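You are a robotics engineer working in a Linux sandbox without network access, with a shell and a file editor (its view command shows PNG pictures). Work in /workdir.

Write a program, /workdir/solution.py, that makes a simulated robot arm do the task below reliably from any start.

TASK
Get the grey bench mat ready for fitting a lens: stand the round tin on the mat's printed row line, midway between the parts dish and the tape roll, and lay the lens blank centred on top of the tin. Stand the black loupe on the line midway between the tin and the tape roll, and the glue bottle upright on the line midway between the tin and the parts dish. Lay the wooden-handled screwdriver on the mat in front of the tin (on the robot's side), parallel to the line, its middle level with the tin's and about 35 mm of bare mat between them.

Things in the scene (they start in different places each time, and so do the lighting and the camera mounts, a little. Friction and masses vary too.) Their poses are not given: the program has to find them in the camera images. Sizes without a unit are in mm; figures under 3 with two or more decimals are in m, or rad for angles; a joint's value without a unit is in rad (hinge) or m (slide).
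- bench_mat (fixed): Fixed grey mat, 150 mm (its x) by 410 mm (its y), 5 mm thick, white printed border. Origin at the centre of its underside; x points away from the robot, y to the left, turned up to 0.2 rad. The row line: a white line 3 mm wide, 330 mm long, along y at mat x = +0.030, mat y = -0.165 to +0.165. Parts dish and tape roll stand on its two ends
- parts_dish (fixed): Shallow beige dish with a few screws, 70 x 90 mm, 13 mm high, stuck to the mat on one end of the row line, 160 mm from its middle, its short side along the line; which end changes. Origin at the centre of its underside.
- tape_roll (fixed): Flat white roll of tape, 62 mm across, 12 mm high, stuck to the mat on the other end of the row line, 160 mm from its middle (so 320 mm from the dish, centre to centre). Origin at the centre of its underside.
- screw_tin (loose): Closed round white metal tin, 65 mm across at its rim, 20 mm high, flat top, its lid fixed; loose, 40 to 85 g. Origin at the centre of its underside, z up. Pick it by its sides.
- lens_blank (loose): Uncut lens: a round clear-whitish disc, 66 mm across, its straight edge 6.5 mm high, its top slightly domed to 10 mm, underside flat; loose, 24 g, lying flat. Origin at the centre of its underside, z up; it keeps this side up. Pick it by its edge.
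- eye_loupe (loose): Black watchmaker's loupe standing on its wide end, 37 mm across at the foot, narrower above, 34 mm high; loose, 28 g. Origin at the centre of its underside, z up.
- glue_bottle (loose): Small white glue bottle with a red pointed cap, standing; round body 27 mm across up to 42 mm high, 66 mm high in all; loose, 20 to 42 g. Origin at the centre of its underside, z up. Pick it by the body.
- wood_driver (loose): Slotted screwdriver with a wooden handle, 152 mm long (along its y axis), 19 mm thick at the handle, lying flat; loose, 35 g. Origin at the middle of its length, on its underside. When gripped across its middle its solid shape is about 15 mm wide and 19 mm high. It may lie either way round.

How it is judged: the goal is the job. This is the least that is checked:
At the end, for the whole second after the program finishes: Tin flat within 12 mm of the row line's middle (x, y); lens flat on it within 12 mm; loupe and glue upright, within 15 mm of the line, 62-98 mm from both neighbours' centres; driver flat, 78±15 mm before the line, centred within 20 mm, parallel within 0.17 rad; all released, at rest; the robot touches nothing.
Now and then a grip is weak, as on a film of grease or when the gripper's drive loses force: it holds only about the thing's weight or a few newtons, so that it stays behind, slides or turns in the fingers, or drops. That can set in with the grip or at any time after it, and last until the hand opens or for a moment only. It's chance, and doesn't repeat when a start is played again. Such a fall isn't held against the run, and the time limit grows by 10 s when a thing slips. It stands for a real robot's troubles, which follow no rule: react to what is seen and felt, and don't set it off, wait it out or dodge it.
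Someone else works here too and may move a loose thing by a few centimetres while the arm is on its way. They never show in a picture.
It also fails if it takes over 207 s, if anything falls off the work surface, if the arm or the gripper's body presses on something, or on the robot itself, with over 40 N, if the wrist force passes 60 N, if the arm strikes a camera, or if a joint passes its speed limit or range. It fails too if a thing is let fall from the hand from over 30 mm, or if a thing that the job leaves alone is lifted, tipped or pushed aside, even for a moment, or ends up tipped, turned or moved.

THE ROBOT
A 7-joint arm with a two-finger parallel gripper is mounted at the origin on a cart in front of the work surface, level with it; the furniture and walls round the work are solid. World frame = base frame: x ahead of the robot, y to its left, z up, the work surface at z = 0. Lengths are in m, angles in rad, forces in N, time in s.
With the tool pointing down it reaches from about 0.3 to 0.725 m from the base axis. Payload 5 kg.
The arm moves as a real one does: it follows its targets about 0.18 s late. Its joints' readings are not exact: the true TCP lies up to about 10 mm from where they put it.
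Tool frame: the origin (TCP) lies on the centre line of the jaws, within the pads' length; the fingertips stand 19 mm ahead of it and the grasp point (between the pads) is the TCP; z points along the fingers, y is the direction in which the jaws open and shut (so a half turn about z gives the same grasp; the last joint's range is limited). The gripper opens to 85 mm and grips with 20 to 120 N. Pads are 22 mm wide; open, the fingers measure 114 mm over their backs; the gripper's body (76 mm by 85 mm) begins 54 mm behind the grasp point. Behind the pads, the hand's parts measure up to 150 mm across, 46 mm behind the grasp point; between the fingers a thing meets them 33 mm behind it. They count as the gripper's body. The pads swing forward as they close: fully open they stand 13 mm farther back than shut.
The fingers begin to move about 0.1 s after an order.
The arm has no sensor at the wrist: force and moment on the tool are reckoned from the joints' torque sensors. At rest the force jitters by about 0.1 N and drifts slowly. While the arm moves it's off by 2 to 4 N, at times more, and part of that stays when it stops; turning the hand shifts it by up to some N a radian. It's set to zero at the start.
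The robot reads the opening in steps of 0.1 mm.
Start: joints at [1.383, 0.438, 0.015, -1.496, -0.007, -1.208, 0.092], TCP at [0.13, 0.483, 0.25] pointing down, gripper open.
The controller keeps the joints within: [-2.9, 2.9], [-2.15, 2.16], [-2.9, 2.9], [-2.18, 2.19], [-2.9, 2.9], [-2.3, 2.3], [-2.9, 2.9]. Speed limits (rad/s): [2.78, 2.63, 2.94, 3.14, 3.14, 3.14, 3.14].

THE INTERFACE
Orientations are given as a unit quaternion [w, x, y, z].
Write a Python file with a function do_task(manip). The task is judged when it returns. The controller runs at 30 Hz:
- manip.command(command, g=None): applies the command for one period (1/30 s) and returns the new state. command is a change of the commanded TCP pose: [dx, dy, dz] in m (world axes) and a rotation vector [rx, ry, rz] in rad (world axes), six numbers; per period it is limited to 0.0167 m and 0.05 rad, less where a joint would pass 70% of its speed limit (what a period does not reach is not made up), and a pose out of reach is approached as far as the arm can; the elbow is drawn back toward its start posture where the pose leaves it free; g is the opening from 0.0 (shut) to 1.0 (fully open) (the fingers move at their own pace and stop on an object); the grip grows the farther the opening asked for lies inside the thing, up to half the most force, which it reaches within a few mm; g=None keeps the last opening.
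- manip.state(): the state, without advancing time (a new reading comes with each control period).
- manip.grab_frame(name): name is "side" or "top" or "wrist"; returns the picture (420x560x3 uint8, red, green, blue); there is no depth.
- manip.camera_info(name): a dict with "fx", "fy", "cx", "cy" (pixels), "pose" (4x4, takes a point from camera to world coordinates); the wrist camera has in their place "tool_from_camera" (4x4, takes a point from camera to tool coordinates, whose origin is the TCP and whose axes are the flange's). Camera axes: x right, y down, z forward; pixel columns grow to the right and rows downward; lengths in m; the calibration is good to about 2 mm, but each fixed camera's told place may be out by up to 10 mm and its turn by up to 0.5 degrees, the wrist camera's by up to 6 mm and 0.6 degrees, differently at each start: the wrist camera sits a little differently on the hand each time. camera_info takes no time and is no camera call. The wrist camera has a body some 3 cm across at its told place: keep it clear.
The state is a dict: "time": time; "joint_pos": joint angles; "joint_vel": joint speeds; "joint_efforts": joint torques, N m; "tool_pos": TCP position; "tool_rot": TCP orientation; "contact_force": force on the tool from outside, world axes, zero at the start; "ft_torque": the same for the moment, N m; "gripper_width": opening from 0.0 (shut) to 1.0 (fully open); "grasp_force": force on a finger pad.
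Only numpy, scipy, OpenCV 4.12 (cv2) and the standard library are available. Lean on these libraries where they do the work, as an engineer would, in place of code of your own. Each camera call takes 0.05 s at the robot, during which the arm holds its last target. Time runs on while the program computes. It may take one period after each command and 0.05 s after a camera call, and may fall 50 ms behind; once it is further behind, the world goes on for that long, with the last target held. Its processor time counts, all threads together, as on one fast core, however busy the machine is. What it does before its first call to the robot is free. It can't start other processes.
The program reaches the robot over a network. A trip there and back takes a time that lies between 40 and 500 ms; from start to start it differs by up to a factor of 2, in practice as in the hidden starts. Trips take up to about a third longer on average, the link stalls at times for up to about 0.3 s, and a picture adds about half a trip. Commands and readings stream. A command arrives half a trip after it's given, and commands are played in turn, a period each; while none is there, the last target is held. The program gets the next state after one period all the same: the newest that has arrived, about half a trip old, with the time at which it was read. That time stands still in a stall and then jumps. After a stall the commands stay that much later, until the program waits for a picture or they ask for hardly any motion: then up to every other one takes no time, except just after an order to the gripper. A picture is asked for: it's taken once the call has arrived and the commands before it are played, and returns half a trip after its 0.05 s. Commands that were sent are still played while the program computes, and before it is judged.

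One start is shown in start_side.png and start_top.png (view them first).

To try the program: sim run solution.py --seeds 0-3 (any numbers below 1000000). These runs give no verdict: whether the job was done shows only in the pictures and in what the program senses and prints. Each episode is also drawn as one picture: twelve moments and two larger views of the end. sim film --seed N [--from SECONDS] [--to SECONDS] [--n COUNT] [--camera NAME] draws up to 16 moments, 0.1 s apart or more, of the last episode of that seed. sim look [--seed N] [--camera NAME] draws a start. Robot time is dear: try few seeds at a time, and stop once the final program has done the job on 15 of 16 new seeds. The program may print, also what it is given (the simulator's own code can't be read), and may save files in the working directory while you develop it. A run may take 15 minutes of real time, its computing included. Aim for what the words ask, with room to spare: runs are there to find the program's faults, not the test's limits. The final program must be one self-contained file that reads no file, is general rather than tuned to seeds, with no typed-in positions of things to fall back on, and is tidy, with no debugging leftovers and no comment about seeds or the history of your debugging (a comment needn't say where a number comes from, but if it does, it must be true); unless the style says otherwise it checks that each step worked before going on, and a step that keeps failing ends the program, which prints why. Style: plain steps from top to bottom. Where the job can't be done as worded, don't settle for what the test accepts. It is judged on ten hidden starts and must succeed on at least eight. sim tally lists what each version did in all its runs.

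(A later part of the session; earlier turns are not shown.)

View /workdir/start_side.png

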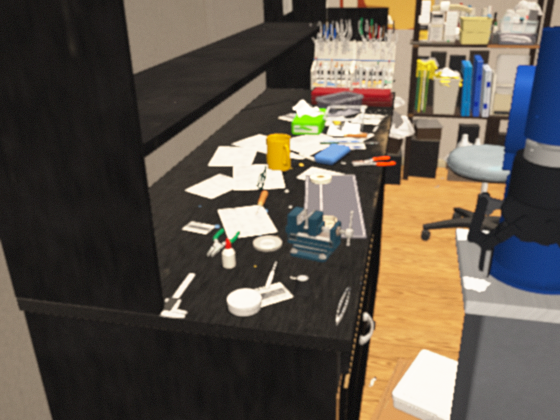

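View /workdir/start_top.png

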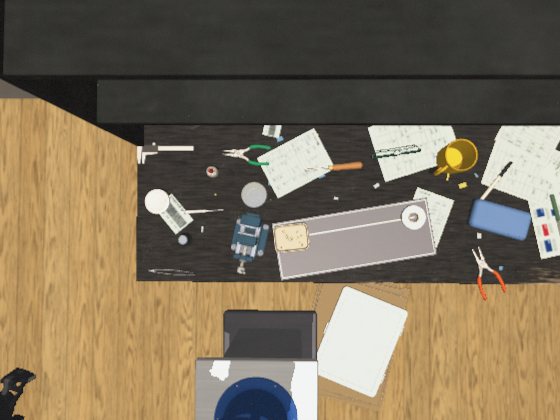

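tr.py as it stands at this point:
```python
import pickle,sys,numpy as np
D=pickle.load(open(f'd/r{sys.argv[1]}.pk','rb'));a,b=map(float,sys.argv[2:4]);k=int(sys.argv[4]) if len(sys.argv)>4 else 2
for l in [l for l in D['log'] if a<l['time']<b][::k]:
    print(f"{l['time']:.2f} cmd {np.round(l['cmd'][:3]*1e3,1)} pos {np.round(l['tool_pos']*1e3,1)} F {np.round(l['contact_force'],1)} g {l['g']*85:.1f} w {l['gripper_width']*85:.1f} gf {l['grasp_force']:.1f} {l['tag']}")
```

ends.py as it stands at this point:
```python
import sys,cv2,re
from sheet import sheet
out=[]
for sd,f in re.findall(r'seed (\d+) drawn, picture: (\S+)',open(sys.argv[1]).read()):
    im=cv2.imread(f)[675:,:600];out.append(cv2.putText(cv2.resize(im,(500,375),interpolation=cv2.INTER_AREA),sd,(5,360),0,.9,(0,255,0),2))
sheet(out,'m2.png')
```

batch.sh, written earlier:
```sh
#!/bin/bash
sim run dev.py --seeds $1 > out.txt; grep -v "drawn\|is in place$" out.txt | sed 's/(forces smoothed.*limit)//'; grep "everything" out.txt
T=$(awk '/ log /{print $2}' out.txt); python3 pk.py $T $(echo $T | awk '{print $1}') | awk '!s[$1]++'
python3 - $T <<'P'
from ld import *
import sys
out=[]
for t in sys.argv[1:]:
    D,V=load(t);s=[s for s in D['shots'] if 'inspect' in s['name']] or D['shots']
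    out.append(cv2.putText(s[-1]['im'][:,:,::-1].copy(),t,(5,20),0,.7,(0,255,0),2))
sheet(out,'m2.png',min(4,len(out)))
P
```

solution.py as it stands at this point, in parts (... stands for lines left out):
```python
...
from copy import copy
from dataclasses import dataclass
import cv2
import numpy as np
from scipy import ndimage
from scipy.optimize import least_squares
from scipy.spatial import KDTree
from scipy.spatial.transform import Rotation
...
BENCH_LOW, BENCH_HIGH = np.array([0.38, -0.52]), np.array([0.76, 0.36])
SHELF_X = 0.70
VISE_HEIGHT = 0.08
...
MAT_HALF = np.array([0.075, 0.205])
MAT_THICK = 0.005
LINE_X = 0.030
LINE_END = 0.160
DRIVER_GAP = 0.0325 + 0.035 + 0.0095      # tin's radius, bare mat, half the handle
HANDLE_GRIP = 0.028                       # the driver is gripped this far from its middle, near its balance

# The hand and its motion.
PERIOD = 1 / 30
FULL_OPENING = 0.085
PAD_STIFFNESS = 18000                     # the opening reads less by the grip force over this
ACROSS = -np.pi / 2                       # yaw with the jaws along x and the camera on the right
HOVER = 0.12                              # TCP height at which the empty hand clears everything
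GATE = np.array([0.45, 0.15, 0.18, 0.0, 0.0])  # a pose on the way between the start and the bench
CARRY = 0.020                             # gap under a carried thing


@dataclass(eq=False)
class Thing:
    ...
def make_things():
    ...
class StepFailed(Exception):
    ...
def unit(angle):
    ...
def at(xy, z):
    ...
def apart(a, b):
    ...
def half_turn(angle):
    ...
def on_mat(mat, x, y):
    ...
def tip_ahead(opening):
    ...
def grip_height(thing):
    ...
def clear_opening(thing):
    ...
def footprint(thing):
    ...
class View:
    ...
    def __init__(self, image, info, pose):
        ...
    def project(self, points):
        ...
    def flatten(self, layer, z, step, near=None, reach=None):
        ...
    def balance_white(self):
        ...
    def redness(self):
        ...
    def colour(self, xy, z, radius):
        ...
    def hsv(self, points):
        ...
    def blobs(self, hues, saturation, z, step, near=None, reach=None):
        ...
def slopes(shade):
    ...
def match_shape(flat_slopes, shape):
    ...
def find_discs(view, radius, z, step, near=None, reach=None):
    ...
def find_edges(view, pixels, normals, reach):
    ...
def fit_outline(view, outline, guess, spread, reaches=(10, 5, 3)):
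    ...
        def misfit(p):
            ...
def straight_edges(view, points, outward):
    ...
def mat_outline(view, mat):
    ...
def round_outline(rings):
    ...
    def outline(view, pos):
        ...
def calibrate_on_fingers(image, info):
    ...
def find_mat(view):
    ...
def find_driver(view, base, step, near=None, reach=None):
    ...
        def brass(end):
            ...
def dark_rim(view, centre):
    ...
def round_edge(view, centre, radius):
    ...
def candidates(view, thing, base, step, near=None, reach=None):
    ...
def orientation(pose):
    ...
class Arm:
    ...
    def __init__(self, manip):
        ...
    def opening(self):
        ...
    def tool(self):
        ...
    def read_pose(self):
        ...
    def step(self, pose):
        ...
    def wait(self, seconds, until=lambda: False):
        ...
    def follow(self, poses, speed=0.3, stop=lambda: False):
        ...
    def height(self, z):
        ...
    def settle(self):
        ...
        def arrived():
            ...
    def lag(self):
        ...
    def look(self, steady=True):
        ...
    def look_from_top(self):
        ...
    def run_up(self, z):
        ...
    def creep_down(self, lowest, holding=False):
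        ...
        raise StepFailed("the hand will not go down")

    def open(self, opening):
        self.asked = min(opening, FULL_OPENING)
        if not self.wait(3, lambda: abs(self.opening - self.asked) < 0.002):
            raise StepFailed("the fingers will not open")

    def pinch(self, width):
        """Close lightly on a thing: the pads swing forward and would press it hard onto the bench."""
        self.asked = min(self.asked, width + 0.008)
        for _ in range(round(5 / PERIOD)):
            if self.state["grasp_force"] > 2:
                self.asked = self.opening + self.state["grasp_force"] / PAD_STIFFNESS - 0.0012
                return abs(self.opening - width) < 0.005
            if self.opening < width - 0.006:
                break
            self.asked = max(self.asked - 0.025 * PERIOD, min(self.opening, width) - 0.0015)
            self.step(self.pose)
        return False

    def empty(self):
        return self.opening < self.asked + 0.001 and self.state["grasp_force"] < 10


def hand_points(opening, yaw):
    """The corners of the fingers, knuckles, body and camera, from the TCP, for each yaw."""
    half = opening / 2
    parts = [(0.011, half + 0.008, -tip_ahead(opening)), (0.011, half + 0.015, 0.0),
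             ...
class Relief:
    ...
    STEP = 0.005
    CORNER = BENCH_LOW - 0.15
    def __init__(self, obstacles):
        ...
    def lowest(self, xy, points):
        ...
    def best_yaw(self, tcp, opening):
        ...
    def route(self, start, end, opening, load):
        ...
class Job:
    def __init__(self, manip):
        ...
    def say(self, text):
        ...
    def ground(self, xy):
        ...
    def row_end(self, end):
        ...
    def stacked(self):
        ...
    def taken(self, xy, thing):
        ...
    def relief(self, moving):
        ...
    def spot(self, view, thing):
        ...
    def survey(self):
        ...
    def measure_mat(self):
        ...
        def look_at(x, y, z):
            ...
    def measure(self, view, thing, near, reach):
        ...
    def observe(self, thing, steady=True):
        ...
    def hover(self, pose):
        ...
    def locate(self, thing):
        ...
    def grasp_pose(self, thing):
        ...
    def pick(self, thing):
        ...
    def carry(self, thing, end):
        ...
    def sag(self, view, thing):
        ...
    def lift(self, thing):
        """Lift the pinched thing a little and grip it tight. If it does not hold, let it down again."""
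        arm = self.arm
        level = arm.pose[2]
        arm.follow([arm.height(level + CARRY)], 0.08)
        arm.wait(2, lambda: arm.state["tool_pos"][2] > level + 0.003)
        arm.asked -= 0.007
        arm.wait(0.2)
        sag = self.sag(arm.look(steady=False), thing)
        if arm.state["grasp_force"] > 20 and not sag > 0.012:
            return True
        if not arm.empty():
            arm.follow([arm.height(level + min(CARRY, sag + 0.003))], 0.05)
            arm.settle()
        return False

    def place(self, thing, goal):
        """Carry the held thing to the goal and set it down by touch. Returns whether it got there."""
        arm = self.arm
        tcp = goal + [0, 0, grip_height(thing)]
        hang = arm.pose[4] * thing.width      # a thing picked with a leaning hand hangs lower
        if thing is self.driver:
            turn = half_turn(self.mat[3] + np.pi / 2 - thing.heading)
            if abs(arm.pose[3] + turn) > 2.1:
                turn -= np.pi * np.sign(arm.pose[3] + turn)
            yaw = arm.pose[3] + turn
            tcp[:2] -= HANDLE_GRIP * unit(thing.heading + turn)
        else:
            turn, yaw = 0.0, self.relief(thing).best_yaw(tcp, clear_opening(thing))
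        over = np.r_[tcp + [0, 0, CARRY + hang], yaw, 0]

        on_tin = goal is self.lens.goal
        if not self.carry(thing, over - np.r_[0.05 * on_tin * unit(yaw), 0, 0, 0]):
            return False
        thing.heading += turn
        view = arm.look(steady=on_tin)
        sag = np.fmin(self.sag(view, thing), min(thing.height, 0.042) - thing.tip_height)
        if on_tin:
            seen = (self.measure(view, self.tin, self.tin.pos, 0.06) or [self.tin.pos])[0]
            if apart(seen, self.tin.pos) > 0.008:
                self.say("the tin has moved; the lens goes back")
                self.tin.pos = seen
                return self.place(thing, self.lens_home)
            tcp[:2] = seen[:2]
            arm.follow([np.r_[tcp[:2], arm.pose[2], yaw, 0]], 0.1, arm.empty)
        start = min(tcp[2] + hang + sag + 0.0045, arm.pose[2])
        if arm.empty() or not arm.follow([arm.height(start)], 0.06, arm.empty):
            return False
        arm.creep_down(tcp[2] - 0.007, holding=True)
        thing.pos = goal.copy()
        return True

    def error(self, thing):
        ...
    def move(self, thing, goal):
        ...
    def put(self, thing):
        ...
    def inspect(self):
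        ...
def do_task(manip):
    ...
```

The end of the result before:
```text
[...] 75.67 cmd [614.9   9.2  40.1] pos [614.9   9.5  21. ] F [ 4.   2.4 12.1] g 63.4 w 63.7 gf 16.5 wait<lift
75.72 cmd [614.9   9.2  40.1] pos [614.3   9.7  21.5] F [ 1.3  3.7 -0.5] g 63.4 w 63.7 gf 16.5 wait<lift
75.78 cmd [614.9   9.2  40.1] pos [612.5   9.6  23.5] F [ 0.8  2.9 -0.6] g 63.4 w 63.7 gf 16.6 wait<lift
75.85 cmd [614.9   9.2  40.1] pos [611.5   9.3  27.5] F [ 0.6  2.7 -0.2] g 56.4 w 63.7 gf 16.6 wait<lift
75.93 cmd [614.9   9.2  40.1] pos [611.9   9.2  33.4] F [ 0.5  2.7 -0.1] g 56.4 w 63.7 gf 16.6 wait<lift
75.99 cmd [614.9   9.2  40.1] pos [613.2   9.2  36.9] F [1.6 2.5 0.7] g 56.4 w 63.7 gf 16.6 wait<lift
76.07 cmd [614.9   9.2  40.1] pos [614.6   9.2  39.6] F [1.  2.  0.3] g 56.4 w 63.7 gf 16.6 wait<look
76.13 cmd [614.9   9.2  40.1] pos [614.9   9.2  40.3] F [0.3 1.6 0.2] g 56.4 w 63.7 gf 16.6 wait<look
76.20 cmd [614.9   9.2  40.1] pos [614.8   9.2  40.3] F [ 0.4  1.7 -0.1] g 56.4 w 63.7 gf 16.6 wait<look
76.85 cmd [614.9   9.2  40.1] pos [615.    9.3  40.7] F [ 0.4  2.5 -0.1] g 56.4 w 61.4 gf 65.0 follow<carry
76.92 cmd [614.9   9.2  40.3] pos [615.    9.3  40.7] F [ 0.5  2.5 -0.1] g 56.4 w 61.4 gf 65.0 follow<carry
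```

```bash
cd /workdir && cp solution.py v15.py && python3 - <<'P'
exec(open('ed.py').read())
rep('''    def empty(self):
        return self.opening < self.asked + 0.001 and self.state["grasp_force"] < 10
''','''    def ease(self):
        """Go back to a light grip, in which a thing that lands slides before the wrist is loaded much."""
        self.asked = self.opening + self.state["grasp_force"] / PAD_STIFFNESS - 0.0017

    def empty(self):
        return self.opening < self.asked + 0.001 and self.state["grasp_force"] < 3
''')
rep('''        if arm.empty() or not arm.follow([arm.height(start)], 0.06, arm.empty):
            return False
''','''        if arm.empty():
            return False
        arm.ease()
        if not arm.follow([arm.height(start)], 0.06, arm.empty):
            return False
''')
save()
P
python3 - <<'P'
import pickle,numpy as np,glob,os
for t in ['952503','646758','173002','871456','860148']:
    D=pickle.load(open(f'd/r{t}.pk','rb'));L=D['log']
    print(t,[e for e in D['ev'] if 'slipped' in e])
    print([ (round(l['time'],1),round(l['grasp_force'],1)) for l in L if 'carry' in l['tag'] and l['grasp_force']<15][:12])
P
./batch.sh 1007,3
```

```text
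952503 ["  63.2 #16 say ['the tin slipped from the fingers'] -> None"]
[]
646758 ["  66.3 #17 say ['the lens slipped from the fingers'] -> None"]
[]
173002 []
[]
871456 ["  44.3 #11 say ['the loupe slipped from the fingers'] -> None", "  73.8 #19 say ['the tin slipped from the fingers'] -> None", " 131.9 #34 say ['the glue slipped from the fingers'] -> None"]
[]
860148 ["  25.1 #7 say ['the driver slipped from the fingers'] -> None", "  72.4 #20 say ['the glue slipped from the fingers'] -> None"]
[]
seed 1007: ran (123.29 s, 0.82 s of it while the program computed)
  peaks : {'wrist_N': 31.36, 'joint_speed': 0.39}; upsets: ['screw_tin was moved 19 mm at 2.4 s']
  printed:
    log 458091
seed 3: ran (127.47 s, 0.9 s of it while the program computed)
  peaks : {'wrist_N': 22.63, 'joint_speed': 0.39}; upsets: ['screw_tin was moved 25 mm at 2.4 s']
  printed:
      23.0 s  the driver slipped from the fingers
    log 737374
2 run
     121.6 s  done: everything is in place
     125.8 s  done: everything is in place
458091 15.2s:33N:measu 22.8s:23N:lift 43.1s:16N:lift 50.0s:16N:g 60.9s:15N:run_u 64.1s:15N:lift 73.6s:24N:open 95.0s:18N:g 105.6s:19N:lift 116.2s:28N:open
737374 13.6s:23N:measu 20.8s:20N:lift 56.4s:19N:open 66.8s:19N:run_u 69.4s:19N:lift 79.4s:25N:open 99.7s:13N:open 109.9s:18N:lift 120.5s:21N:open
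```

```bash
cd /workdir && python3 - <<'P'
import pickle,numpy as np
for t in ['458091','737374']:
    D=pickle.load(open(f'd/r{t}.pk','rb'));L=D['log']
    print('\n'.join(e for e in D['ev'] if 'creep' in e or 'error' in e))
    g=np.array([l['g'] for l in L])*85
    for i in range(1,len(L)):
        if 'place' in L[i]['tag'] and 3<g[i]-g[i-1]<10:
            b=L[i+35]
            print(t,f"{L[i]['time']:.1f} eased asked {g[i]:.1f} w {b['gripper_width']*85:.1f} gf {b['grasp_force']:.1f} min {min(l['grasp_force'] for l in L[i:i+35]):.1f}")
P
python3 tr.py 458091 114.8 116.8 2
```

View /workdir/m2.png

```text
  14.7 #3 creep_down [0.0032] -> 0.0163
  17.9 #4 error ['driver'] -> 26.4077
  21.4 #5 creep_down [0.0304] -> None
  32.8 #7 creep_down [0.0278] -> 0.0331
  35.2 #8 error ['driver'] -> 0.1321
  38.1 #9 error ['tin'] -> 63.1373
  41.9 #10 creep_down [0.0239] -> None
  50.0 #12 creep_down [0.0219] -> 0.0341
  52.5 #13 error ['tin'] -> 0.2567
  54.8 #14 error ['lens'] -> inf
  54.8 #14 error ['tin'] -> 0.2567
  60.8 #15 creep_down [0.0033] -> 0.0123
  73.2 #17 creep_down [0.037] -> 0.046
  77.3 #20 error ['lens'] -> 0.0982
  80.2 #21 error ['loupe'] -> 77.3191
  83.8 #22 creep_down [0.0285] -> None
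  95.0 #24 creep_down [0.0265] -> 0.0346
  97.4 #25 error ['loupe'] -> 0.2494
 100.8 #26 error ['glue'] -> 67.2843
 104.7 #27 creep_down [0.0443] -> None
 116.0 #29 creep_down [0.0423] -> 0.0491
 118.4 #30 error ['glue'] -> 0.3604
458091 27.2 eased asked 13.9 w 14.0 gf 11.4 min 11.4
458091 48.9 eased asked 60.3 w 60.4 gf 16.1 min 15.6
458091 69.9 eased asked 63.2 w 63.3 gf 23.9 min 23.9
458091 91.7 eased asked 32.3 w 32.4 gf 24.9 min 24.9
458091 111.8 eased asked 25.5 w 25.6 gf 17.9 min 17.9
  13.2 #3 creep_down [0.0036] -> 0.0167
  16.2 #4 error ['driver'] -> 29.1012
  19.5 #5 creep_down [0.0305] -> None
  25.2 #7 error ['driver'] -> 29.1127
  28.5 #8 creep_down [0.0305] -> None
  37.8 #10 creep_down [0.0282] -> 0.0344
  40.0 #11 error ['driver'] -> 0.3043
  42.5 #12 error ['tin'] -> 48.8643
  47.0 #13 creep_down [0.0242] -> None
  56.2 #15 creep_down [0.0222] -> 0.0302
  58.4 #16 error ['tin'] -> 0.4113
  61.2 #17 error ['lens'] -> inf
  61.2 #17 error ['tin'] -> 0.4113
  66.5 #18 creep_down [0.0037] -> 0.0127
  79.3 #20 creep_down [0.0374] -> 0.0455
  81.5 #21 error ['lens'] -> 0.1271
  84.6 #22 error ['glue'] -> 83.4162
  88.0 #23 creep_down [0.0446] -> None
  99.5 #25 creep_down [0.0426] -> 0.0514
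 101.6 #26 error ['glue'] -> 0.3187
 105.0 #27 error ['loupe'] -> 74.0494
 108.3 #28 creep_down [0.0289] -> None
 120.2 #30 creep_down [0.0269] -> 0.0339
 122.4 #31 error ['loupe'] -> 0.1376
737374 33.9 eased asked 13.8 w 13.9 gf 7.2 min 7.2
737374 53.7 eased asked 60.6 w 60.7 gf 15.2 min 15.2
737374 75.8 eased asked 63.4 w 63.5 gf 21.0 min 21.0
737374 95.8 eased asked 25.5 w 25.6 gf 17.4 min 17.4
737374 115.8 eased asked 32.4 w 32.5 gf 26.3 min 26.3
114.83 cmd [ 511.2 -183.3   50.2] pos [ 511.3 -183.    51.1] F [2.7 1.5 1.2] g 25.5 w 25.6 gf 17.9 creep_down<g
114.88 cmd [ 511.2 -183.3   49.8] pos [ 511.2 -183.    50.9] F [2.4 1.5 0.9] g 25.5 w 25.6 gf 17.9 creep_down<g
114.97 cmd [ 511.2 -183.3   49.4] pos [ 511.2 -183.    50.8] F [2.3 1.9 1. ] g 25.5 w 25.6 gf 17.9 creep_down<g
115.01 cmd [ 511.2 -183.3   49. ] pos [ 511.2 -183.    50.8] F [2.2 2.  1. ] g 25.5 w 25.6 gf 17.9 creep_down<g
115.09 cmd [ 511.2 -183.3   48.9] pos [ 511.2 -183.    50.8] F [2.3 2.1 1.1] g 25.5 w 25.6 gf 17.9 creep_down<g
115.15 cmd [ 511.2 -183.3   48.9] pos [ 511.2 -183.    50.8] F [2.5 2.1 1.2] g 25.5 w 25.6 gf 17.9 creep_down<g
115.24 cmd [ 511.2 -183.3   48.9] pos [ 511.1 -183.    50.8] F [2.5 1.9 1.3] g 25.5 w 25.6 gf 17.9 creep_down<g
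115.29 cmd [ 511.2 -183.3   48.9] pos [ 511.1 -183.    50.9] F [2.4 2.  1. ] g 25.5 w 25.6 gf 17.9 creep_down<g
115.34 cmd [ 511.2 -183.3   48.9] pos [ 511.3 -183.1   50.9] F [1.8 1.8 1. ] g 25.5 w 25.6 gf 17.9 creep_down<g
115.43 cmd [ 511.2 -183.3   48.9] pos [ 511.6 -183.1   50.3] F [2.  1.8 0.9] g 25.5 w 25.6 gf 17.9 creep_down<g
115.50 cmd [ 511.2 -183.3   48.5] pos [ 511.4 -183.    49.7] F [2.1 2.3 0.5] g 25.5 w 25.6 gf 17.9 creep_down<g
115.57 cmd [ 511.2 -183.3   48.1] pos [ 511.2 -183.    49.3] F [2.3 2.9 1. ] g 25.5 w 25.6 gf 18.0 creep_down<g
115.62 cmd [ 511.2 -183.3   47.7] pos [ 511.2 -183.    49.2] F [2.8 3.4 3.7] g 25.5 w 25.6 gf 18.2 creep_down<g
115.67 cmd [ 511.2 -183.3   47.3] pos [ 511.2 -183.    49.2] F [2.9 3.3 3.1] g 25.5 w 25.6 gf 18.1 creep_down<g
115.74 cmd [ 511.2 -183.3   47.3] pos [ 511.2 -183.    49.2] F [3.1 3.3 2.7] g 25.5 w 25.6 gf 18.1 creep_down<g
115.82 cmd [ 511.2 -183.3   47.3] pos [ 511.2 -183.    49.3] F [3.2 2.8 2.2] g 25.5 w 25.6 gf 18.1 creep_down<g
115.90 cmd [ 511.2 -183.3   47.3] pos [ 511.2 -183.    49.3] F [2.4 2.8 2.3] g 25.5 w 25.6 gf 18.1 creep_down<g
115.96 cmd [ 511.2 -183.3   47.3] pos [ 511.3 -183.1   49.3] F [2.7 2.8 1.9] g 25.5 w 25.6 gf 18.0 creep_down<g
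116.04 cmd [ 511.2 -183.3   47.3] pos [ 511.4 -183.2   49.1] F [ 1.7  4.5 16. ] g 25.5 w 25.6 gf 19.1 creep_down<g
116.11 cmd [ 511.2 -183.3   50.1] pos [ 511.5 -183.3   49. ] F [-1.6  6.4 27.6] g 54.8 w 25.6 gf 19.9 wait<open
116.17 cmd [ 511.2 -183.3   50.1] pos [ 511.6 -183.4   49. ] F [-2.6  7.3 28.2] g 54.8 w 25.6 gf 20.0 wait<open
116.23 cmd [ 511.2 -183.3   50.1] pos [ 511.5 -183.4   49. ] F [-1.8  7.4 28.1] g 54.8 w 25.6 gf 19.9 wait<open
116.31 cmd [ 511.2 -183.3   50.1] pos [ 511.5 -183.4   49. ] F [-2.   7.2 27.6] g 54.8 w 25.6 gf 19.9 wait<open
116.33 cmd [ 511.2 -183.3   50.1] pos [ 511.5 -183.4   49. ] F [-2.   7.2 27.5] g 54.8 w 25.6 gf 19.9 wait<open
116.43 cmd [ 511.2 -183.3   50.1] pos [ 511.5 -183.4   49. ] F [-1.4  7.3 26.7] g 54.8 w 25.6 gf 19.8 wait<open
116.48 cmd [ 511.2 -183.3   50.1] pos [ 511.5 -183.3   49. ] F [-1.6  6.3 26.8] g 54.8 w 25.6 gf 19.8 wait<open
116.55 cmd [ 511.2 -183.3   50.1] pos [ 511.5 -183.2   48.9] F [2.5 2.2 1.3] g 54.8 w 30.3 gf 0.0 wait<open
116.64 cmd [ 511.2 -183.3   50.1] pos [ 511.5 -183.1   48.9] F [3.  2.3 1.2] g 54.8 w 43.8 gf 0.0 wait<open
116.71 cmd [ 511.2 -183.3   50.1] pos [ 511.5 -183.1   48.9] F [3.5 2.2 1.4] g 54.8 w 53.4 gf 0.0 wait<open
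116.77 cmd [ 511.2 -183.3   50.2] pos [ 511.5 -183.1   48.9] F [3.7 2.2 1. ] g 54.8 w 54.7 gf 0.0 follow<move
```

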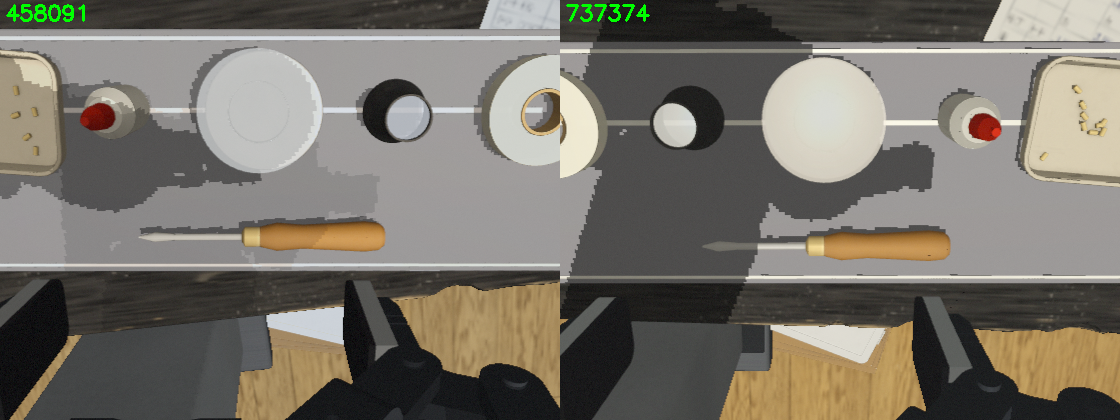

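```bash
cd /workdir && python3 tr.py 458091 48.7 50.7 1; python3 tr.py 737374 33.8 35.4 3; python3 - <<'P'
import pickle
D=pickle.load(open('d/r458091.pk','rb'))
print('\n'.join(e for e in D['ev'] if 'sag' in e))
P
```

```text
48.89 cmd [ 500.8 -262.7   48.9] pos [ 501.  -262.5   49.4] F [ 3.1  1.5 -0.5] g 53.3 w 58.5 gf 64.4 look<place
48.93 cmd [ 500.8 -262.7   48.9] pos [ 501.  -262.5   49.4] F [ 3.2  1.7 -0.7] g 60.3 w 58.5 gf 64.4 follow<place
48.97 cmd [ 500.8 -262.7   48.8] pos [ 500.9 -262.5   49.4] F [ 3.3  1.5 -0.5] g 60.3 w 58.5 gf 64.4 follow<place
48.99 cmd [ 500.8 -262.7   48.6] pos [ 500.9 -262.5   49.4] F [ 3.4  1.4 -0.4] g 60.3 w 58.5 gf 64.4 follow<place
49.02 cmd [ 500.8 -262.7   48.3] pos [ 500.9 -262.5   49.4] F [ 3.3  1.6 -0.4] g 60.3 w 58.5 gf 64.4 follow<place
49.06 cmd [ 500.8 -262.7   47.7] pos [ 500.9 -262.5   49.4] F [ 3.5  1.6 -0.5] g 60.3 w 58.5 gf 64.4 follow<place
49.09 cmd [ 500.8 -262.7   46.9] pos [ 500.9 -262.5   49.4] F [ 3.4  1.6 -0.5] g 60.3 w 58.5 gf 64.4 follow<place
49.12 cmd [ 500.8 -262.7   45.7] pos [ 500.9 -262.5   49.4] F [ 3.5  1.5 -0.5] g 60.3 w 58.5 gf 64.4 follow<place
49.15 cmd [ 500.8 -262.7   44.3] pos [ 500.9 -262.4   49.4] F [ 3.5  1.6 -0.6] g 60.3 w 58.5 gf 64.4 follow<place
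49.18 cmd [ 500.8 -262.7   42.6] pos [ 500.9 -262.4   49.4] F [ 3.5  1.5 -0.6] g 60.3 w 58.5 gf 64.4 follow<place
49.22 cmd [ 500.8 -262.7   40.9] pos [ 500.9 -262.4   49.4] F [ 3.5  1.6 -0.5] g 60.3 w 58.5 gf 64.4 follow<place
49.26 cmd [ 500.8 -262.7   39.2] pos [ 500.9 -262.4   49.3] F [ 3.5  1.6 -0.6] g 60.3 w 58.5 gf 64.4 follow<place
49.29 cmd [ 500.8 -262.7   37.6] pos [ 500.9 -262.4   49.3] F [ 3.4  1.6 -0.6] g 60.3 w 58.5 gf 64.4 follow<place
49.32 cmd [ 500.8 -262.7   36.2] pos [ 500.9 -262.4   49.3] F [ 3.2  1.7 -0.4] g 60.3 w 59.0 gf 45.7 follow<place
49.35 cmd [ 500.8 -262.7   35.1] pos [ 500.9 -262.4   49.3] F [ 3.4  1.9 -0.5] g 60.3 w 60.3 gf 17.7 follow<place
49.35 cmd [ 500.8 -262.7   34.4] pos [ 500.9 -262.4   49.3] F [ 3.4  1.9 -0.5] g 60.3 w 60.3 gf 17.7 follow<place
49.38 cmd [ 500.8 -262.7   33.8] pos [ 500.9 -262.3   49.3] F [ 3.3  2.  -0.7] g 60.3 w 60.4 gf 15.8 follow<place
49.46 cmd [ 500.8 -262.7   33.5] pos [ 501.2 -262.4   49.3] F [ 3.   2.  -0.6] g 60.3 w 60.4 gf 15.6 follow<place
49.50 cmd [ 500.8 -262.7   33.4] pos [ 501.6 -263.    49.4] F [ 2.9  2.7 -0.4] g 60.3 w 60.4 gf 15.6 follow<place
49.53 cmd [ 500.8 -262.7   33.4] pos [ 501.9 -263.5   49.4] F [ 3.   2.5 -0.6] g 60.3 w 60.4 gf 15.6 creep_down<g
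49.56 cmd [ 500.8 -262.7   33.4] pos [ 502.1 -263.8   49.5] F [ 2.6  1.9 -0.8] g 60.3 w 60.4 gf 15.6 creep_down<g
49.59 cmd [ 500.8 -262.7   33.4] pos [ 502.4 -264.4   49.5] F [2.4 2.2 0. ] g 60.3 w 60.4 gf 15.6 creep_down<g
49.61 cmd [ 500.8 -262.7   33.4] pos [ 502.6 -264.6   49.3] F [ 1.8  2.4 -0.4] g 60.3 w 60.4 gf 15.6 creep_down<g
49.64 cmd [ 500.8 -262.7   33.4] pos [ 502.7 -264.9   48.7] F [ 1.6  3.  -0.4] g 60.3 w 60.4 gf 15.6 creep_down<g
49.68 cmd [ 500.8 -262.7   33.4] pos [ 502.6 -265.    47. ] F [2.2 2.9 0. ] g 60.3 w 60.4 gf 15.6 creep_down<g
49.71 cmd [ 500.8 -262.7   33.4] pos [ 502.4 -264.9   45.7] F [2.3 1.9 0.6] g 60.3 w 60.4 gf 15.6 creep_down<g
49.76 cmd [ 500.8 -262.7   33.4] pos [ 501.8 -264.7   42.6] F [2.1 2.2 0.9] g 60.3 w 60.4 gf 15.6 creep_down<g
49.79 cmd [ 500.8 -262.7   33.4] pos [ 501.2 -264.5   40.4] F [1.9 2.3 0.1] g 60.3 w 60.4 gf 15.6 creep_down<g
49.83 cmd [ 500.8 -262.7   33.4] pos [ 500.7 -264.2   38.4] F [1.8 2.5 0.3] g 60.3 w 60.4 gf 15.6 creep_down<g
49.86 cmd [ 500.8 -262.7   33.4] pos [ 500.3 -263.9   36.6] F [2.2 2.5 0.5] g 60.3 w 60.4 gf 15.6 creep_down<g
49.88 cmd [ 500.8 -262.7   33.4] pos [ 500.  -263.7   35.6] F [1.6 2.5 0.6] g 60.3 w 60.4 gf 15.6 creep_down<g
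49.92 cmd [ 500.8 -262.7   33.4] pos [ 499.9 -263.4   34.5] F [1.8 2.2 1.5] g 60.3 w 60.4 gf 15.8 creep_down<g
49.94 cmd [ 500.8 -262.7   33.4] pos [ 499.9 -263.3   34.1] F [ 3.1  1.8 11.3] g 60.3 w 60.4 gf 16.2 creep_down<g
49.98 cmd [ 500.8 -262.7   33.2] pos [ 500.  -263.2   33.9] F [ 2.8  1.1 16.2] g 60.3 w 60.4 gf 16.3 creep_down<g
50.02 cmd [ 500.8 -262.7   35.1] pos [ 500.  -263.1   33.9] F [ 2.3  1.2 15.3] g 85.0 w 60.4 gf 16.2 wait<open
50.06 cmd [ 500.8 -262.7   35.1] pos [ 500.  -263.2   33.9] F [ 2.1  1.7 14.5] g 85.0 w 60.4 gf 16.1 wait<open
50.09 cmd [ 500.8 -262.7   35.1] pos [ 500.  -263.2   33.9] F [ 2.2  2.1 13.6] g 85.0 w 60.4 gf 16.1 wait<open
50.12 cmd [ 500.8 -262.7   35.1] pos [ 500.  -263.2   34. ] F [ 2.1  2.2 13.1] g 85.0 w 60.4 gf 16.1 wait<open
50.16 cmd [ 500.8 -262.7   35.1] pos [ 500.  -263.1   34. ] F [ 1.6  1.3 12.8] g 85.0 w 60.4 gf 16.1 wait<open
50.19 cmd [ 500.8 -262.7   35.1] pos [ 500.  -263.1   34. ] F [ 1.6  0.5 12.9] g 85.0 w 60.4 gf 16.0 wait<open
50.23 cmd [ 500.8 -262.7   35.1] pos [ 500.  -263.1   34. ] F [ 2.   0.9 12.6] g 85.0 w 60.4 gf 16.0 wait<open
50.25 cmd [ 500.8 -262.7   35.1] pos [ 500.  -263.1   34. ] F [ 2.3  1.2 12.4] g 85.0 w 60.4 gf 16.1 wait<open
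50.28 cmd [ 500.8 -262.7   35.1] pos [ 500.  -263.1   34. ] F [ 2.5  1.2 12.4] g 85.0 w 60.4 gf 16.1 wait<open
50.32 cmd [ 500.8 -262.7   35.1] pos [ 500.  -263.1   34. ] F [ 2.6  1.3 12.3] g 85.0 w 60.4 gf 16.1 wait<open
50.35 cmd [ 500.8 -262.7   35.1] pos [ 500.  -263.1   34. ] F [ 2.6  1.2 12.2] g 85.0 w 60.4 gf 16.1 wait<open
50.40 cmd [ 500.8 -262.7   35.1] pos [ 500.  -263.1   34. ] F [ 2.9  0.9 11.8] g 85.0 w 60.4 gf 16.1 wait<open
50.43 cmd [ 500.8 -262.7   35.1] pos [ 500.  -263.1   34. ] F [ 3.4  0.7 11.5] g 85.0 w 60.4 gf 16.1 wait<open
50.47 cmd [ 500.8 -262.7   35.1] pos [ 499.9 -263.1   34. ] F [2.4 0.9 7.6] g 85.0 w 61.0 gf 6.3 wait<open
50.48 cmd [ 500.8 -262.7   35.1] pos [ 499.8 -262.9   33.9] F [2.1 2.6 1.2] g 85.0 w 62.8 gf 0.0 wait<open
50.52 cmd [ 500.8 -262.7   35.1] pos [ 499.9 -262.8   33.9] F [2.7 2.2 1.6] g 85.0 w 67.3 gf 0.0 wait<open
50.54 cmd [ 500.8 -262.7   35.1] pos [ 500.  -262.6   33.9] F [1.6 2.8 0.8] g 85.0 w 70.8 gf 0.0 wait<open
50.57 cmd [ 500.8 -262.7   35.1] pos [ 500.  -262.5   33.9] F [2.1 2.8 1.1] g 85.0 w 74.2 gf 0.0 wait<open
50.60 cmd [ 500.8 -262.7   35.1] pos [ 500.1 -262.4   33.9] F [1.6 2.7 0.5] g 85.0 w 78.6 gf 0.0 wait<open
50.62 cmd [ 500.8 -262.7   35.1] pos [ 500.1 -262.3   33.9] F [1.6 2.7 0.9] g 85.0 w 80.8 gf 0.0 wait<open
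50.65 cmd [ 500.8 -262.7   35.1] pos [ 500.2 -262.2   33.9] F [1.5 2.6 0.8] g 85.0 w 84.3 gf 0.0 wait<open
33.83 cmd [ 427.3 -340.8   56. ] pos [ 427.3 -340.9   57. ] F [-0.4 -1.1 -2. ] g 6.1 w 12.2 gf 60.9 look<place
33.92 cmd [ 427.3 -340.8   55.7] pos [ 427.1 -341.1   57. ] F [-0.5 -1.  -2. ] g 13.8 w 12.2 gf 60.9 follow<place
34.02 cmd [ 427.3 -340.8   54. ] pos [ 427.2 -341.1   57. ] F [-0.6 -0.9 -2. ] g 13.8 w 12.2 gf 60.9 follow<place
34.13 cmd [ 427.3 -340.8   49.8] pos [ 427.2 -341.    57. ] F [-0.6 -0.9 -2. ] g 13.8 w 12.2 gf 60.9 follow<place
34.23 cmd [ 427.3 -340.8   45.3] pos [ 427.3 -340.9   56.9] F [-0.1 -0.7 -1.9] g 13.8 w 13.9 gf 7.6 follow<place
34.34 cmd [ 427.3 -340.8   43. ] pos [ 427.1 -341.7   57.1] F [-0.2 -0.7 -1.7] g 13.8 w 13.9 gf 7.2 follow<place
34.44 cmd [ 427.3 -340.8   42.5] pos [ 428.  -342.6   56.8] F [-1.  -0.9 -0.6] g 13.8 w 13.9 gf 7.2 creep_down<g
34.52 cmd [ 427.3 -340.8   42.5] pos [ 428.8 -342.5   53.9] F [-0.3 -1.2 -0.9] g 13.8 w 13.9 gf 7.2 creep_down<g
34.64 cmd [ 427.3 -340.8   42.5] pos [ 428.7 -341.4   47.6] F [-0.8 -2.5 -0.9] g 13.8 w 13.9 gf 7.2 creep_down<g
34.73 cmd [ 427.3 -340.8   42.5] pos [ 427.6 -340.4   43.8] F [-0.6 -1.8 -1.2] g 13.8 w 13.9 gf 7.2 creep_down<g
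34.83 cmd [ 427.3 -340.8   42.1] pos [ 427.1 -340.2   42.7] F [-0.1 -1.4 -0.5] g 13.8 w 13.9 gf 7.2 creep_down<g
34.93 cmd [ 427.3 -340.8   41.5] pos [ 427.  -340.3   42.7] F [-0.2 -1.7 -0.8] g 13.8 w 13.9 gf 7.2 creep_down<g
35.01 cmd [ 427.3 -340.8   40.9] pos [ 426.9 -340.2   42.8] F [-0.5 -2.  -1.1] g 13.8 w 13.9 gf 7.2 creep_down<g
35.12 cmd [ 427.3 -340.8   40.9] pos [ 426.8 -340.1   42.8] F [-0.5 -1.8 -0.9] g 13.8 w 13.9 gf 7.2 creep_down<g
35.22 cmd [ 427.3 -340.8   40.9] pos [ 426.7 -340.    42.9] F [-0.4 -1.8 -0.8] g 13.8 w 13.9 gf 7.2 creep_down<g
35.34 cmd [ 427.3 -340.8   40.7] pos [ 426.7 -340.    41.9] F [-0.8 -1.9 -0.3] g 13.8 w 13.9 gf 7.2 creep_down<g
  24.1 #6 sag ['', 'driver'] -> 0.002
  27.2 #7 sag ['', 'driver'] -> 0.002
  44.5 #11 sag ['', 'tin'] -> 0.0043
  48.9 #12 sag ['', 'tin'] -> 0
  65.2 #16 sag ['', 'lens'] -> 0.002
  68.8 #17 sag ['', 'lens'] -> 0.002
  86.4 #23 sag ['', 'loupe'] -> 0
  91.6 #24 sag ['', 'loupe'] -> 0.001
 107.4 #28 sag ['', 'glue'] -> 0.0019
 111.8 #29 sag ['', 'glue'] -> 0.0019
```

```bash
cd /workdir && python3 - <<'P'
exec(open('ed.py').read())
rep('''        self.asked = self.opening + self.state["grasp_force"] / PAD_STIFFNESS - 0.0017
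''','''        self.asked = min(self.asked + TIGHTEN, self.light_grip())
''')
rep('''                self.asked = self.opening + self.state["grasp_force"] / PAD_STIFFNESS - 0.0012
''','''                self.asked = self.light_grip()
''')
rep('''    def pinch(self, width):
''','''    def light_grip(self):
        """The opening to ask for in order to hold the thing between the pads lightly."""
        return self.opening + self.state["grasp_force"] / PAD_STIFFNESS - 0.0012

    def pinch(self, width):
''')
rep("arm.asked -= 0.007","arm.asked -= TIGHTEN")
rep('''ACROSS = -np.pi''','''TIGHTEN = 0.007                           # from a light grip to a firm one, in the opening asked for
ACROSS = -np.pi''')
save()
P
diff v15.py solution.py; sim run solution.py --seeds 2000-2003 > o.txt; grep -v "drawn\|is in place$" o.txt| sed 's/(forces smoothed.*limit)//'; grep -c "done: every" o.txt; python3 ends.py o.txt
```

View /workdir/m2.png

```text
35a36
> TIGHTEN = 0.007                           # from a light grip to a firm one, in the opening asked for
491a493,496
>     def light_grip(self):
>         """The opening to ask for in order to hold the thing between the pads lightly."""
>         return self.opening + self.state["grasp_force"] / PAD_STIFFNESS - 0.0012
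> 
497c502
<                 self.asked = self.opening + self.state["grasp_force"] / PAD_STIFFNESS - 0.0012
---
>                 self.asked = self.light_grip()
504a510,513
>     def ease(self):
>         """Go back to a light grip, in which a thing that lands slides before the wrist is loaded much."""
>         self.asked = min(self.asked + TIGHTEN, self.light_grip())
> 
506c515
<         return self.opening < self.asked + 0.001 and self.state["grasp_force"] < 10
---
>         return self.opening < self.asked + 0.001 and self.state["grasp_force"] < 3
821c830
<         arm.asked -= 0.007
---
>         arm.asked -= TIGHTEN
861c870,873
<         if arm.empty() or not arm.follow([arm.height(start)], 0.06, arm.empty):
---
>         if arm.empty():
>             return False
>         arm.ease()
>         if not arm.follow([arm.height(start)], 0.06, arm.empty):
seed 2000: ran (112.91 s, 0.53 s of it while the program computed)
  peaks : {'wrist_N': 34.49, 'joint_speed': 0.36}; upsets: ['screw_tin was moved 18 mm at 1.9 s']
  printed:
seed 2001: ran (135.02 s, 0.47 s of it while the program computed)
  peaks : {'wrist_N': 24.27, 'joint_speed': 0.34}
  printed:
seed 2002: ran (130.46 s, 0.52 s of it while the program computed)
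  peaks : {'wrist_N': 26.05, 'joint_speed': 0.39}
  printed:
seed 2003: ran (121.02 s, 0.49 s of it while the program computed)
  peaks : {'wrist_N': 32.1, 'joint_speed': 0.36}
  printed:
4 run
4
```

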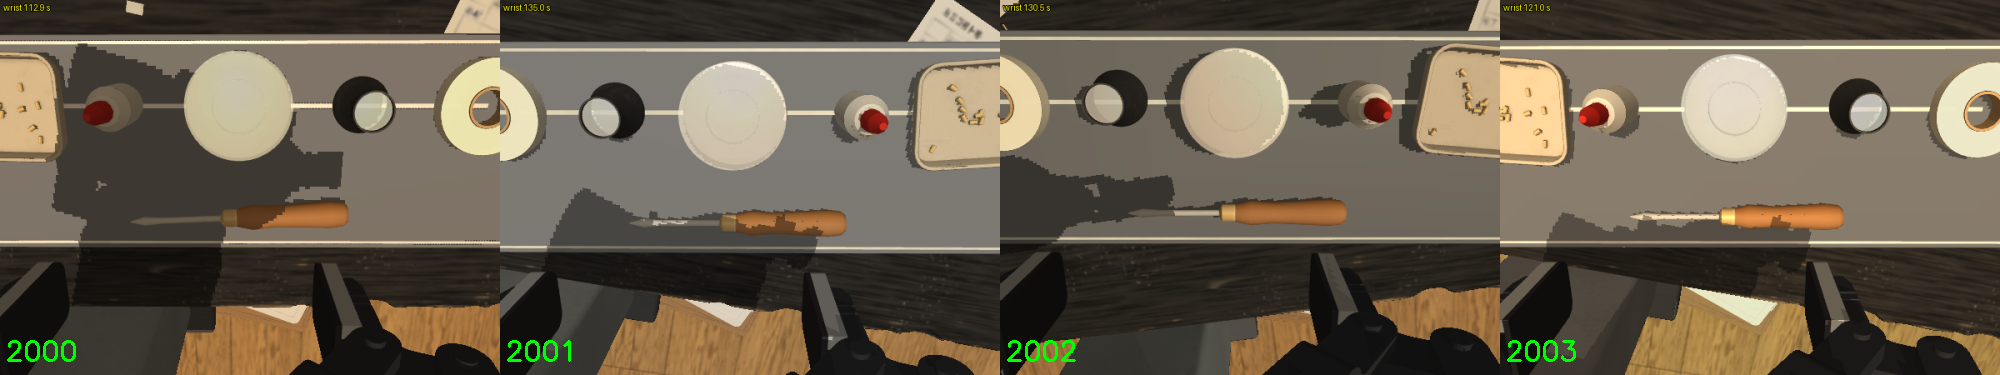

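```bash
cd /workdir && sim run solution.py --seeds 2004-2009 > o.txt; grep -v "drawn\|is in place$" o.txt| sed 's/(forces smoothed.*limit)//'; grep -c "done: every" o.txt; python3 ends.py o.txt
```

View /workdir/m2.png

```text
seed 2004: ran (126.64 s, 0.55 s of it while the program computed)
  peaks : {'wrist_N': 27.7, 'joint_speed': 0.34}; upsets: ['screw_tin was moved 35 mm at 2.6 s']
  printed:
seed 2005: ran (116.47 s, 0.53 s of it while the program computed)
  peaks : {'wrist_N': 20.89, 'joint_speed': 0.36}; upsets: ['screw_tin was moved 27 mm at 49.9 s']
  printed:
seed 2006: ran (119.45 s, 0.57 s of it while the program computed)
  peaks : {'wrist_N': 27.87, 'joint_speed': 0.39}; upsets: ['screw_tin was moved 24 mm at 2.6 s']
  printed:
seed 2007: ran (120.64 s, 0.49 s of it while the program computed)
  peaks : {'wrist_N': 28.2, 'joint_speed': 0.36}; upsets: ['screw_tin was moved 34 mm at 2.5 s']
  printed:
seed 2008: ran (132.61 s, 0.5 s of it while the program computed)
  peaks : {'wrist_N': 25.23, 'joint_speed': 0.39}
  printed:
seed 2009: ran (125.16 s, 0.46 s of it while the program computed)
  peaks : {'wrist_N': 26.81, 'joint_speed': 0.33}; upsets: ['screw_tin was moved 31 mm at 2.1 s']
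  printed:
6 run
6
```

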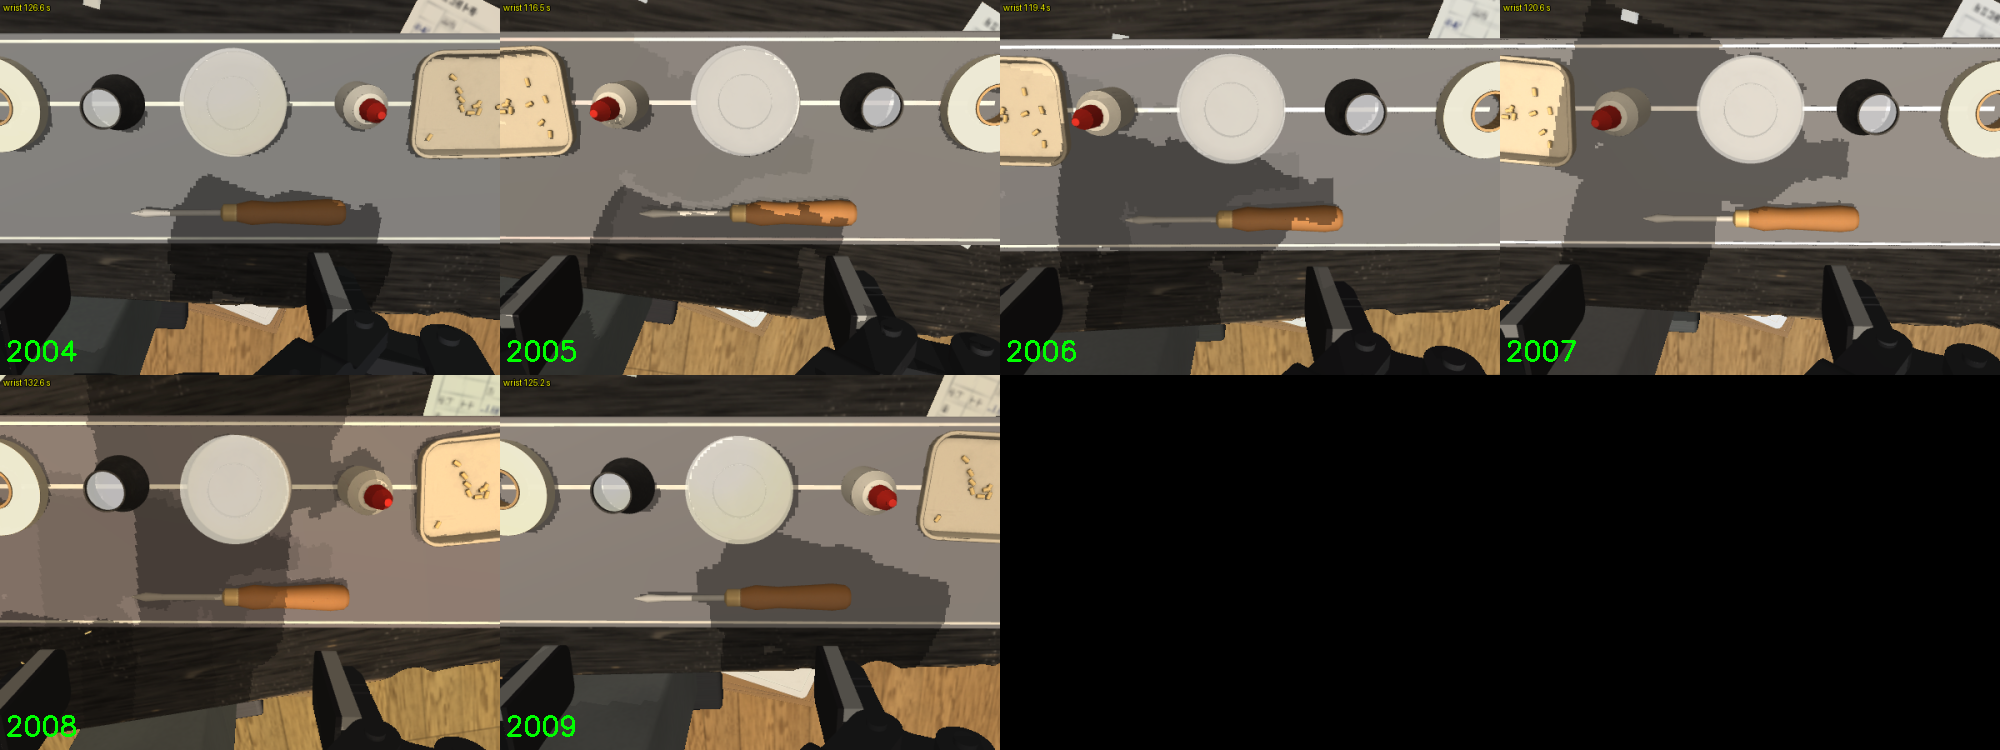

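```bash
cd /workdir && sim run solution.py --seeds 2010-2015 > o.txt; grep -v "drawn\|is in place$" o.txt| sed 's/(forces smoothed.*limit)//'; grep -c "done: every" o.txt; python3 ends.py o.txt; sim tally | tail -4; python3 -m pyflakes solution.py; grep -n -i "seed\|open(\|debug" solution.py
```

View /workdir/m2.png

```text
seed 2010: ran (142.23 s, 0.47 s of it while the program computed)
  peaks : {'wrist_N': 30.5, 'joint_speed': 0.39}
  printed:
      70.1 s  the lens slipped from the fingers
seed 2011: ran (115.84 s, 0.49 s of it while the program computed)
  peaks : {'wrist_N': 27.51, 'joint_speed': 0.36}; upsets: ['screw_tin was moved 30 mm at 2.7 s']
  printed:
seed 2012: ran (134.77 s, 0.53 s of it while the program computed)
  peaks : {'wrist_N': 42.24, 'joint_speed': 0.39}
  printed:
      24.1 s  the driver slipped from the fingers
seed 2013: ran (118.01 s, 0.62 s of it while the program computed)
  peaks : {'wrist_N': 31.93, 'joint_speed': 0.34}; upsets: ['screw_tin was moved 24 mm at 2.4 s']
  printed:
seed 2014: ran (116.87 s, 0.47 s of it while the program computed)
  peaks : {'wrist_N': 23.39, 'joint_speed': 0.33}; upsets: ['screw_tin was moved 28 mm at 1.9 s']
  printed:
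seed 2015: ran (124.64 s, 0.46 s of it while the program computed)
  peaks : {'wrist_N': 21.6, 'joint_speed': 0.36}; upsets: ['screw_tin was moved 31 mm at 2.5 s']
  printed:
      41.5 s  the glue slipped from the fingers
6 run
6
version 15, solution.py: 8 runs, on seeds 1000-1007; peak wrist force 57 N, highest fall 2 mm
version 16, dev.py: 1 runs, on seeds 1007; peak wrist force 33 N, highest fall 0 mm
version 17, dev.py: 2 runs, on seeds 3,1007; peak wrist force 31 N, highest fall 0 mm
version 18, solution.py as it stands: 16 runs, on seeds 2000-2015; peak wrist force 42 N, highest fall 1 mm
488:    def open(self, opening):
894:        arm.open(clear_opening(thing))
```

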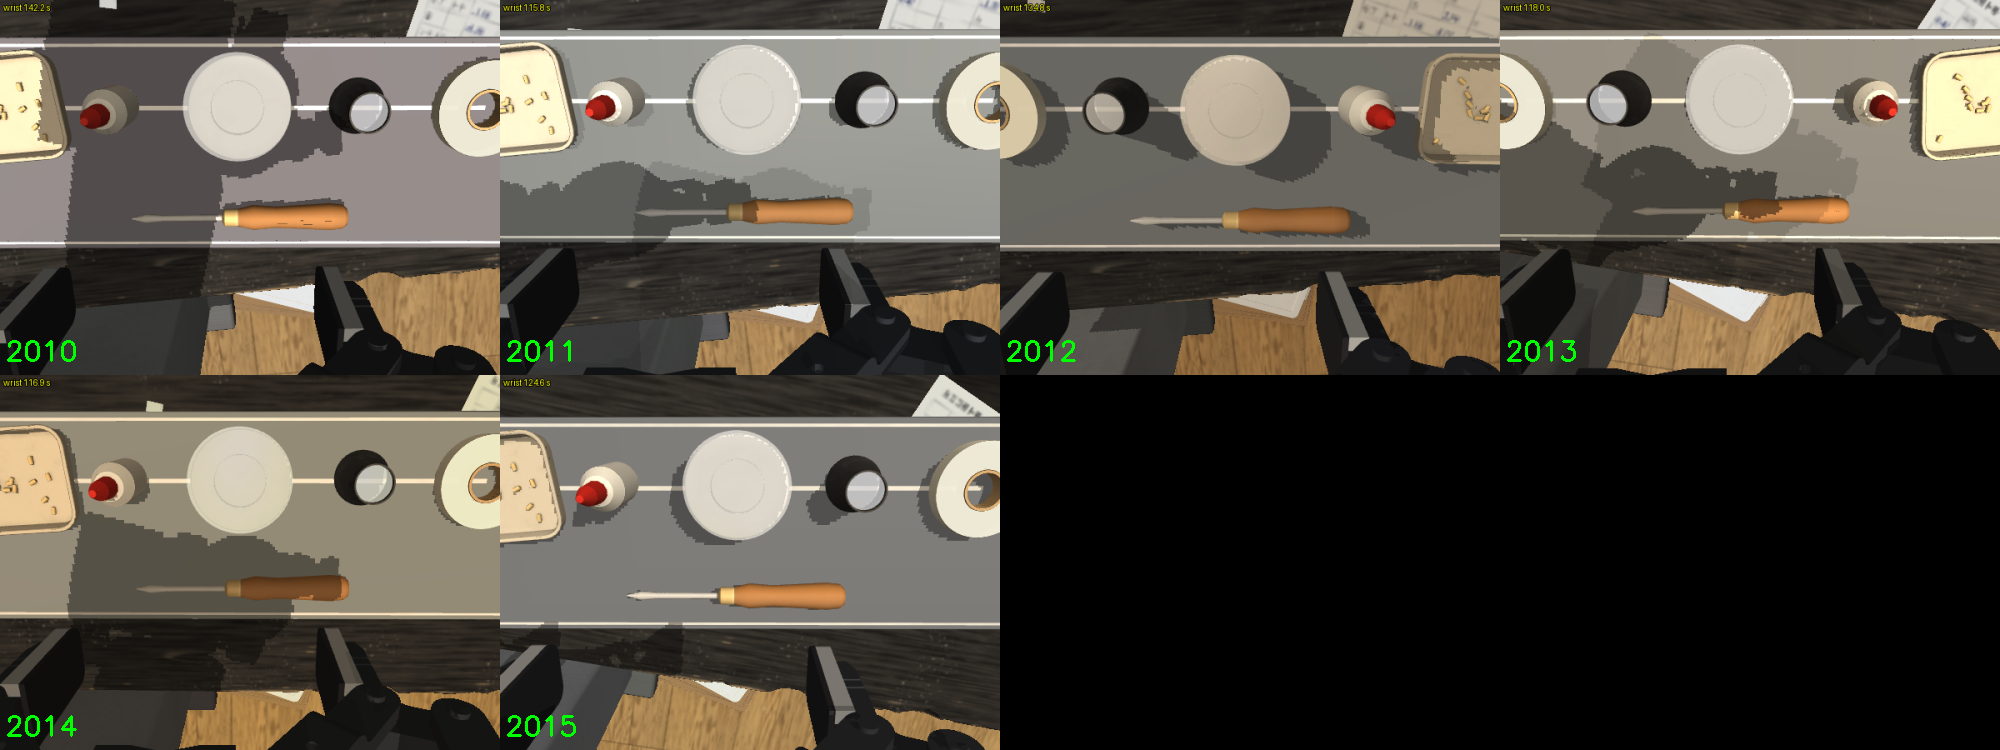

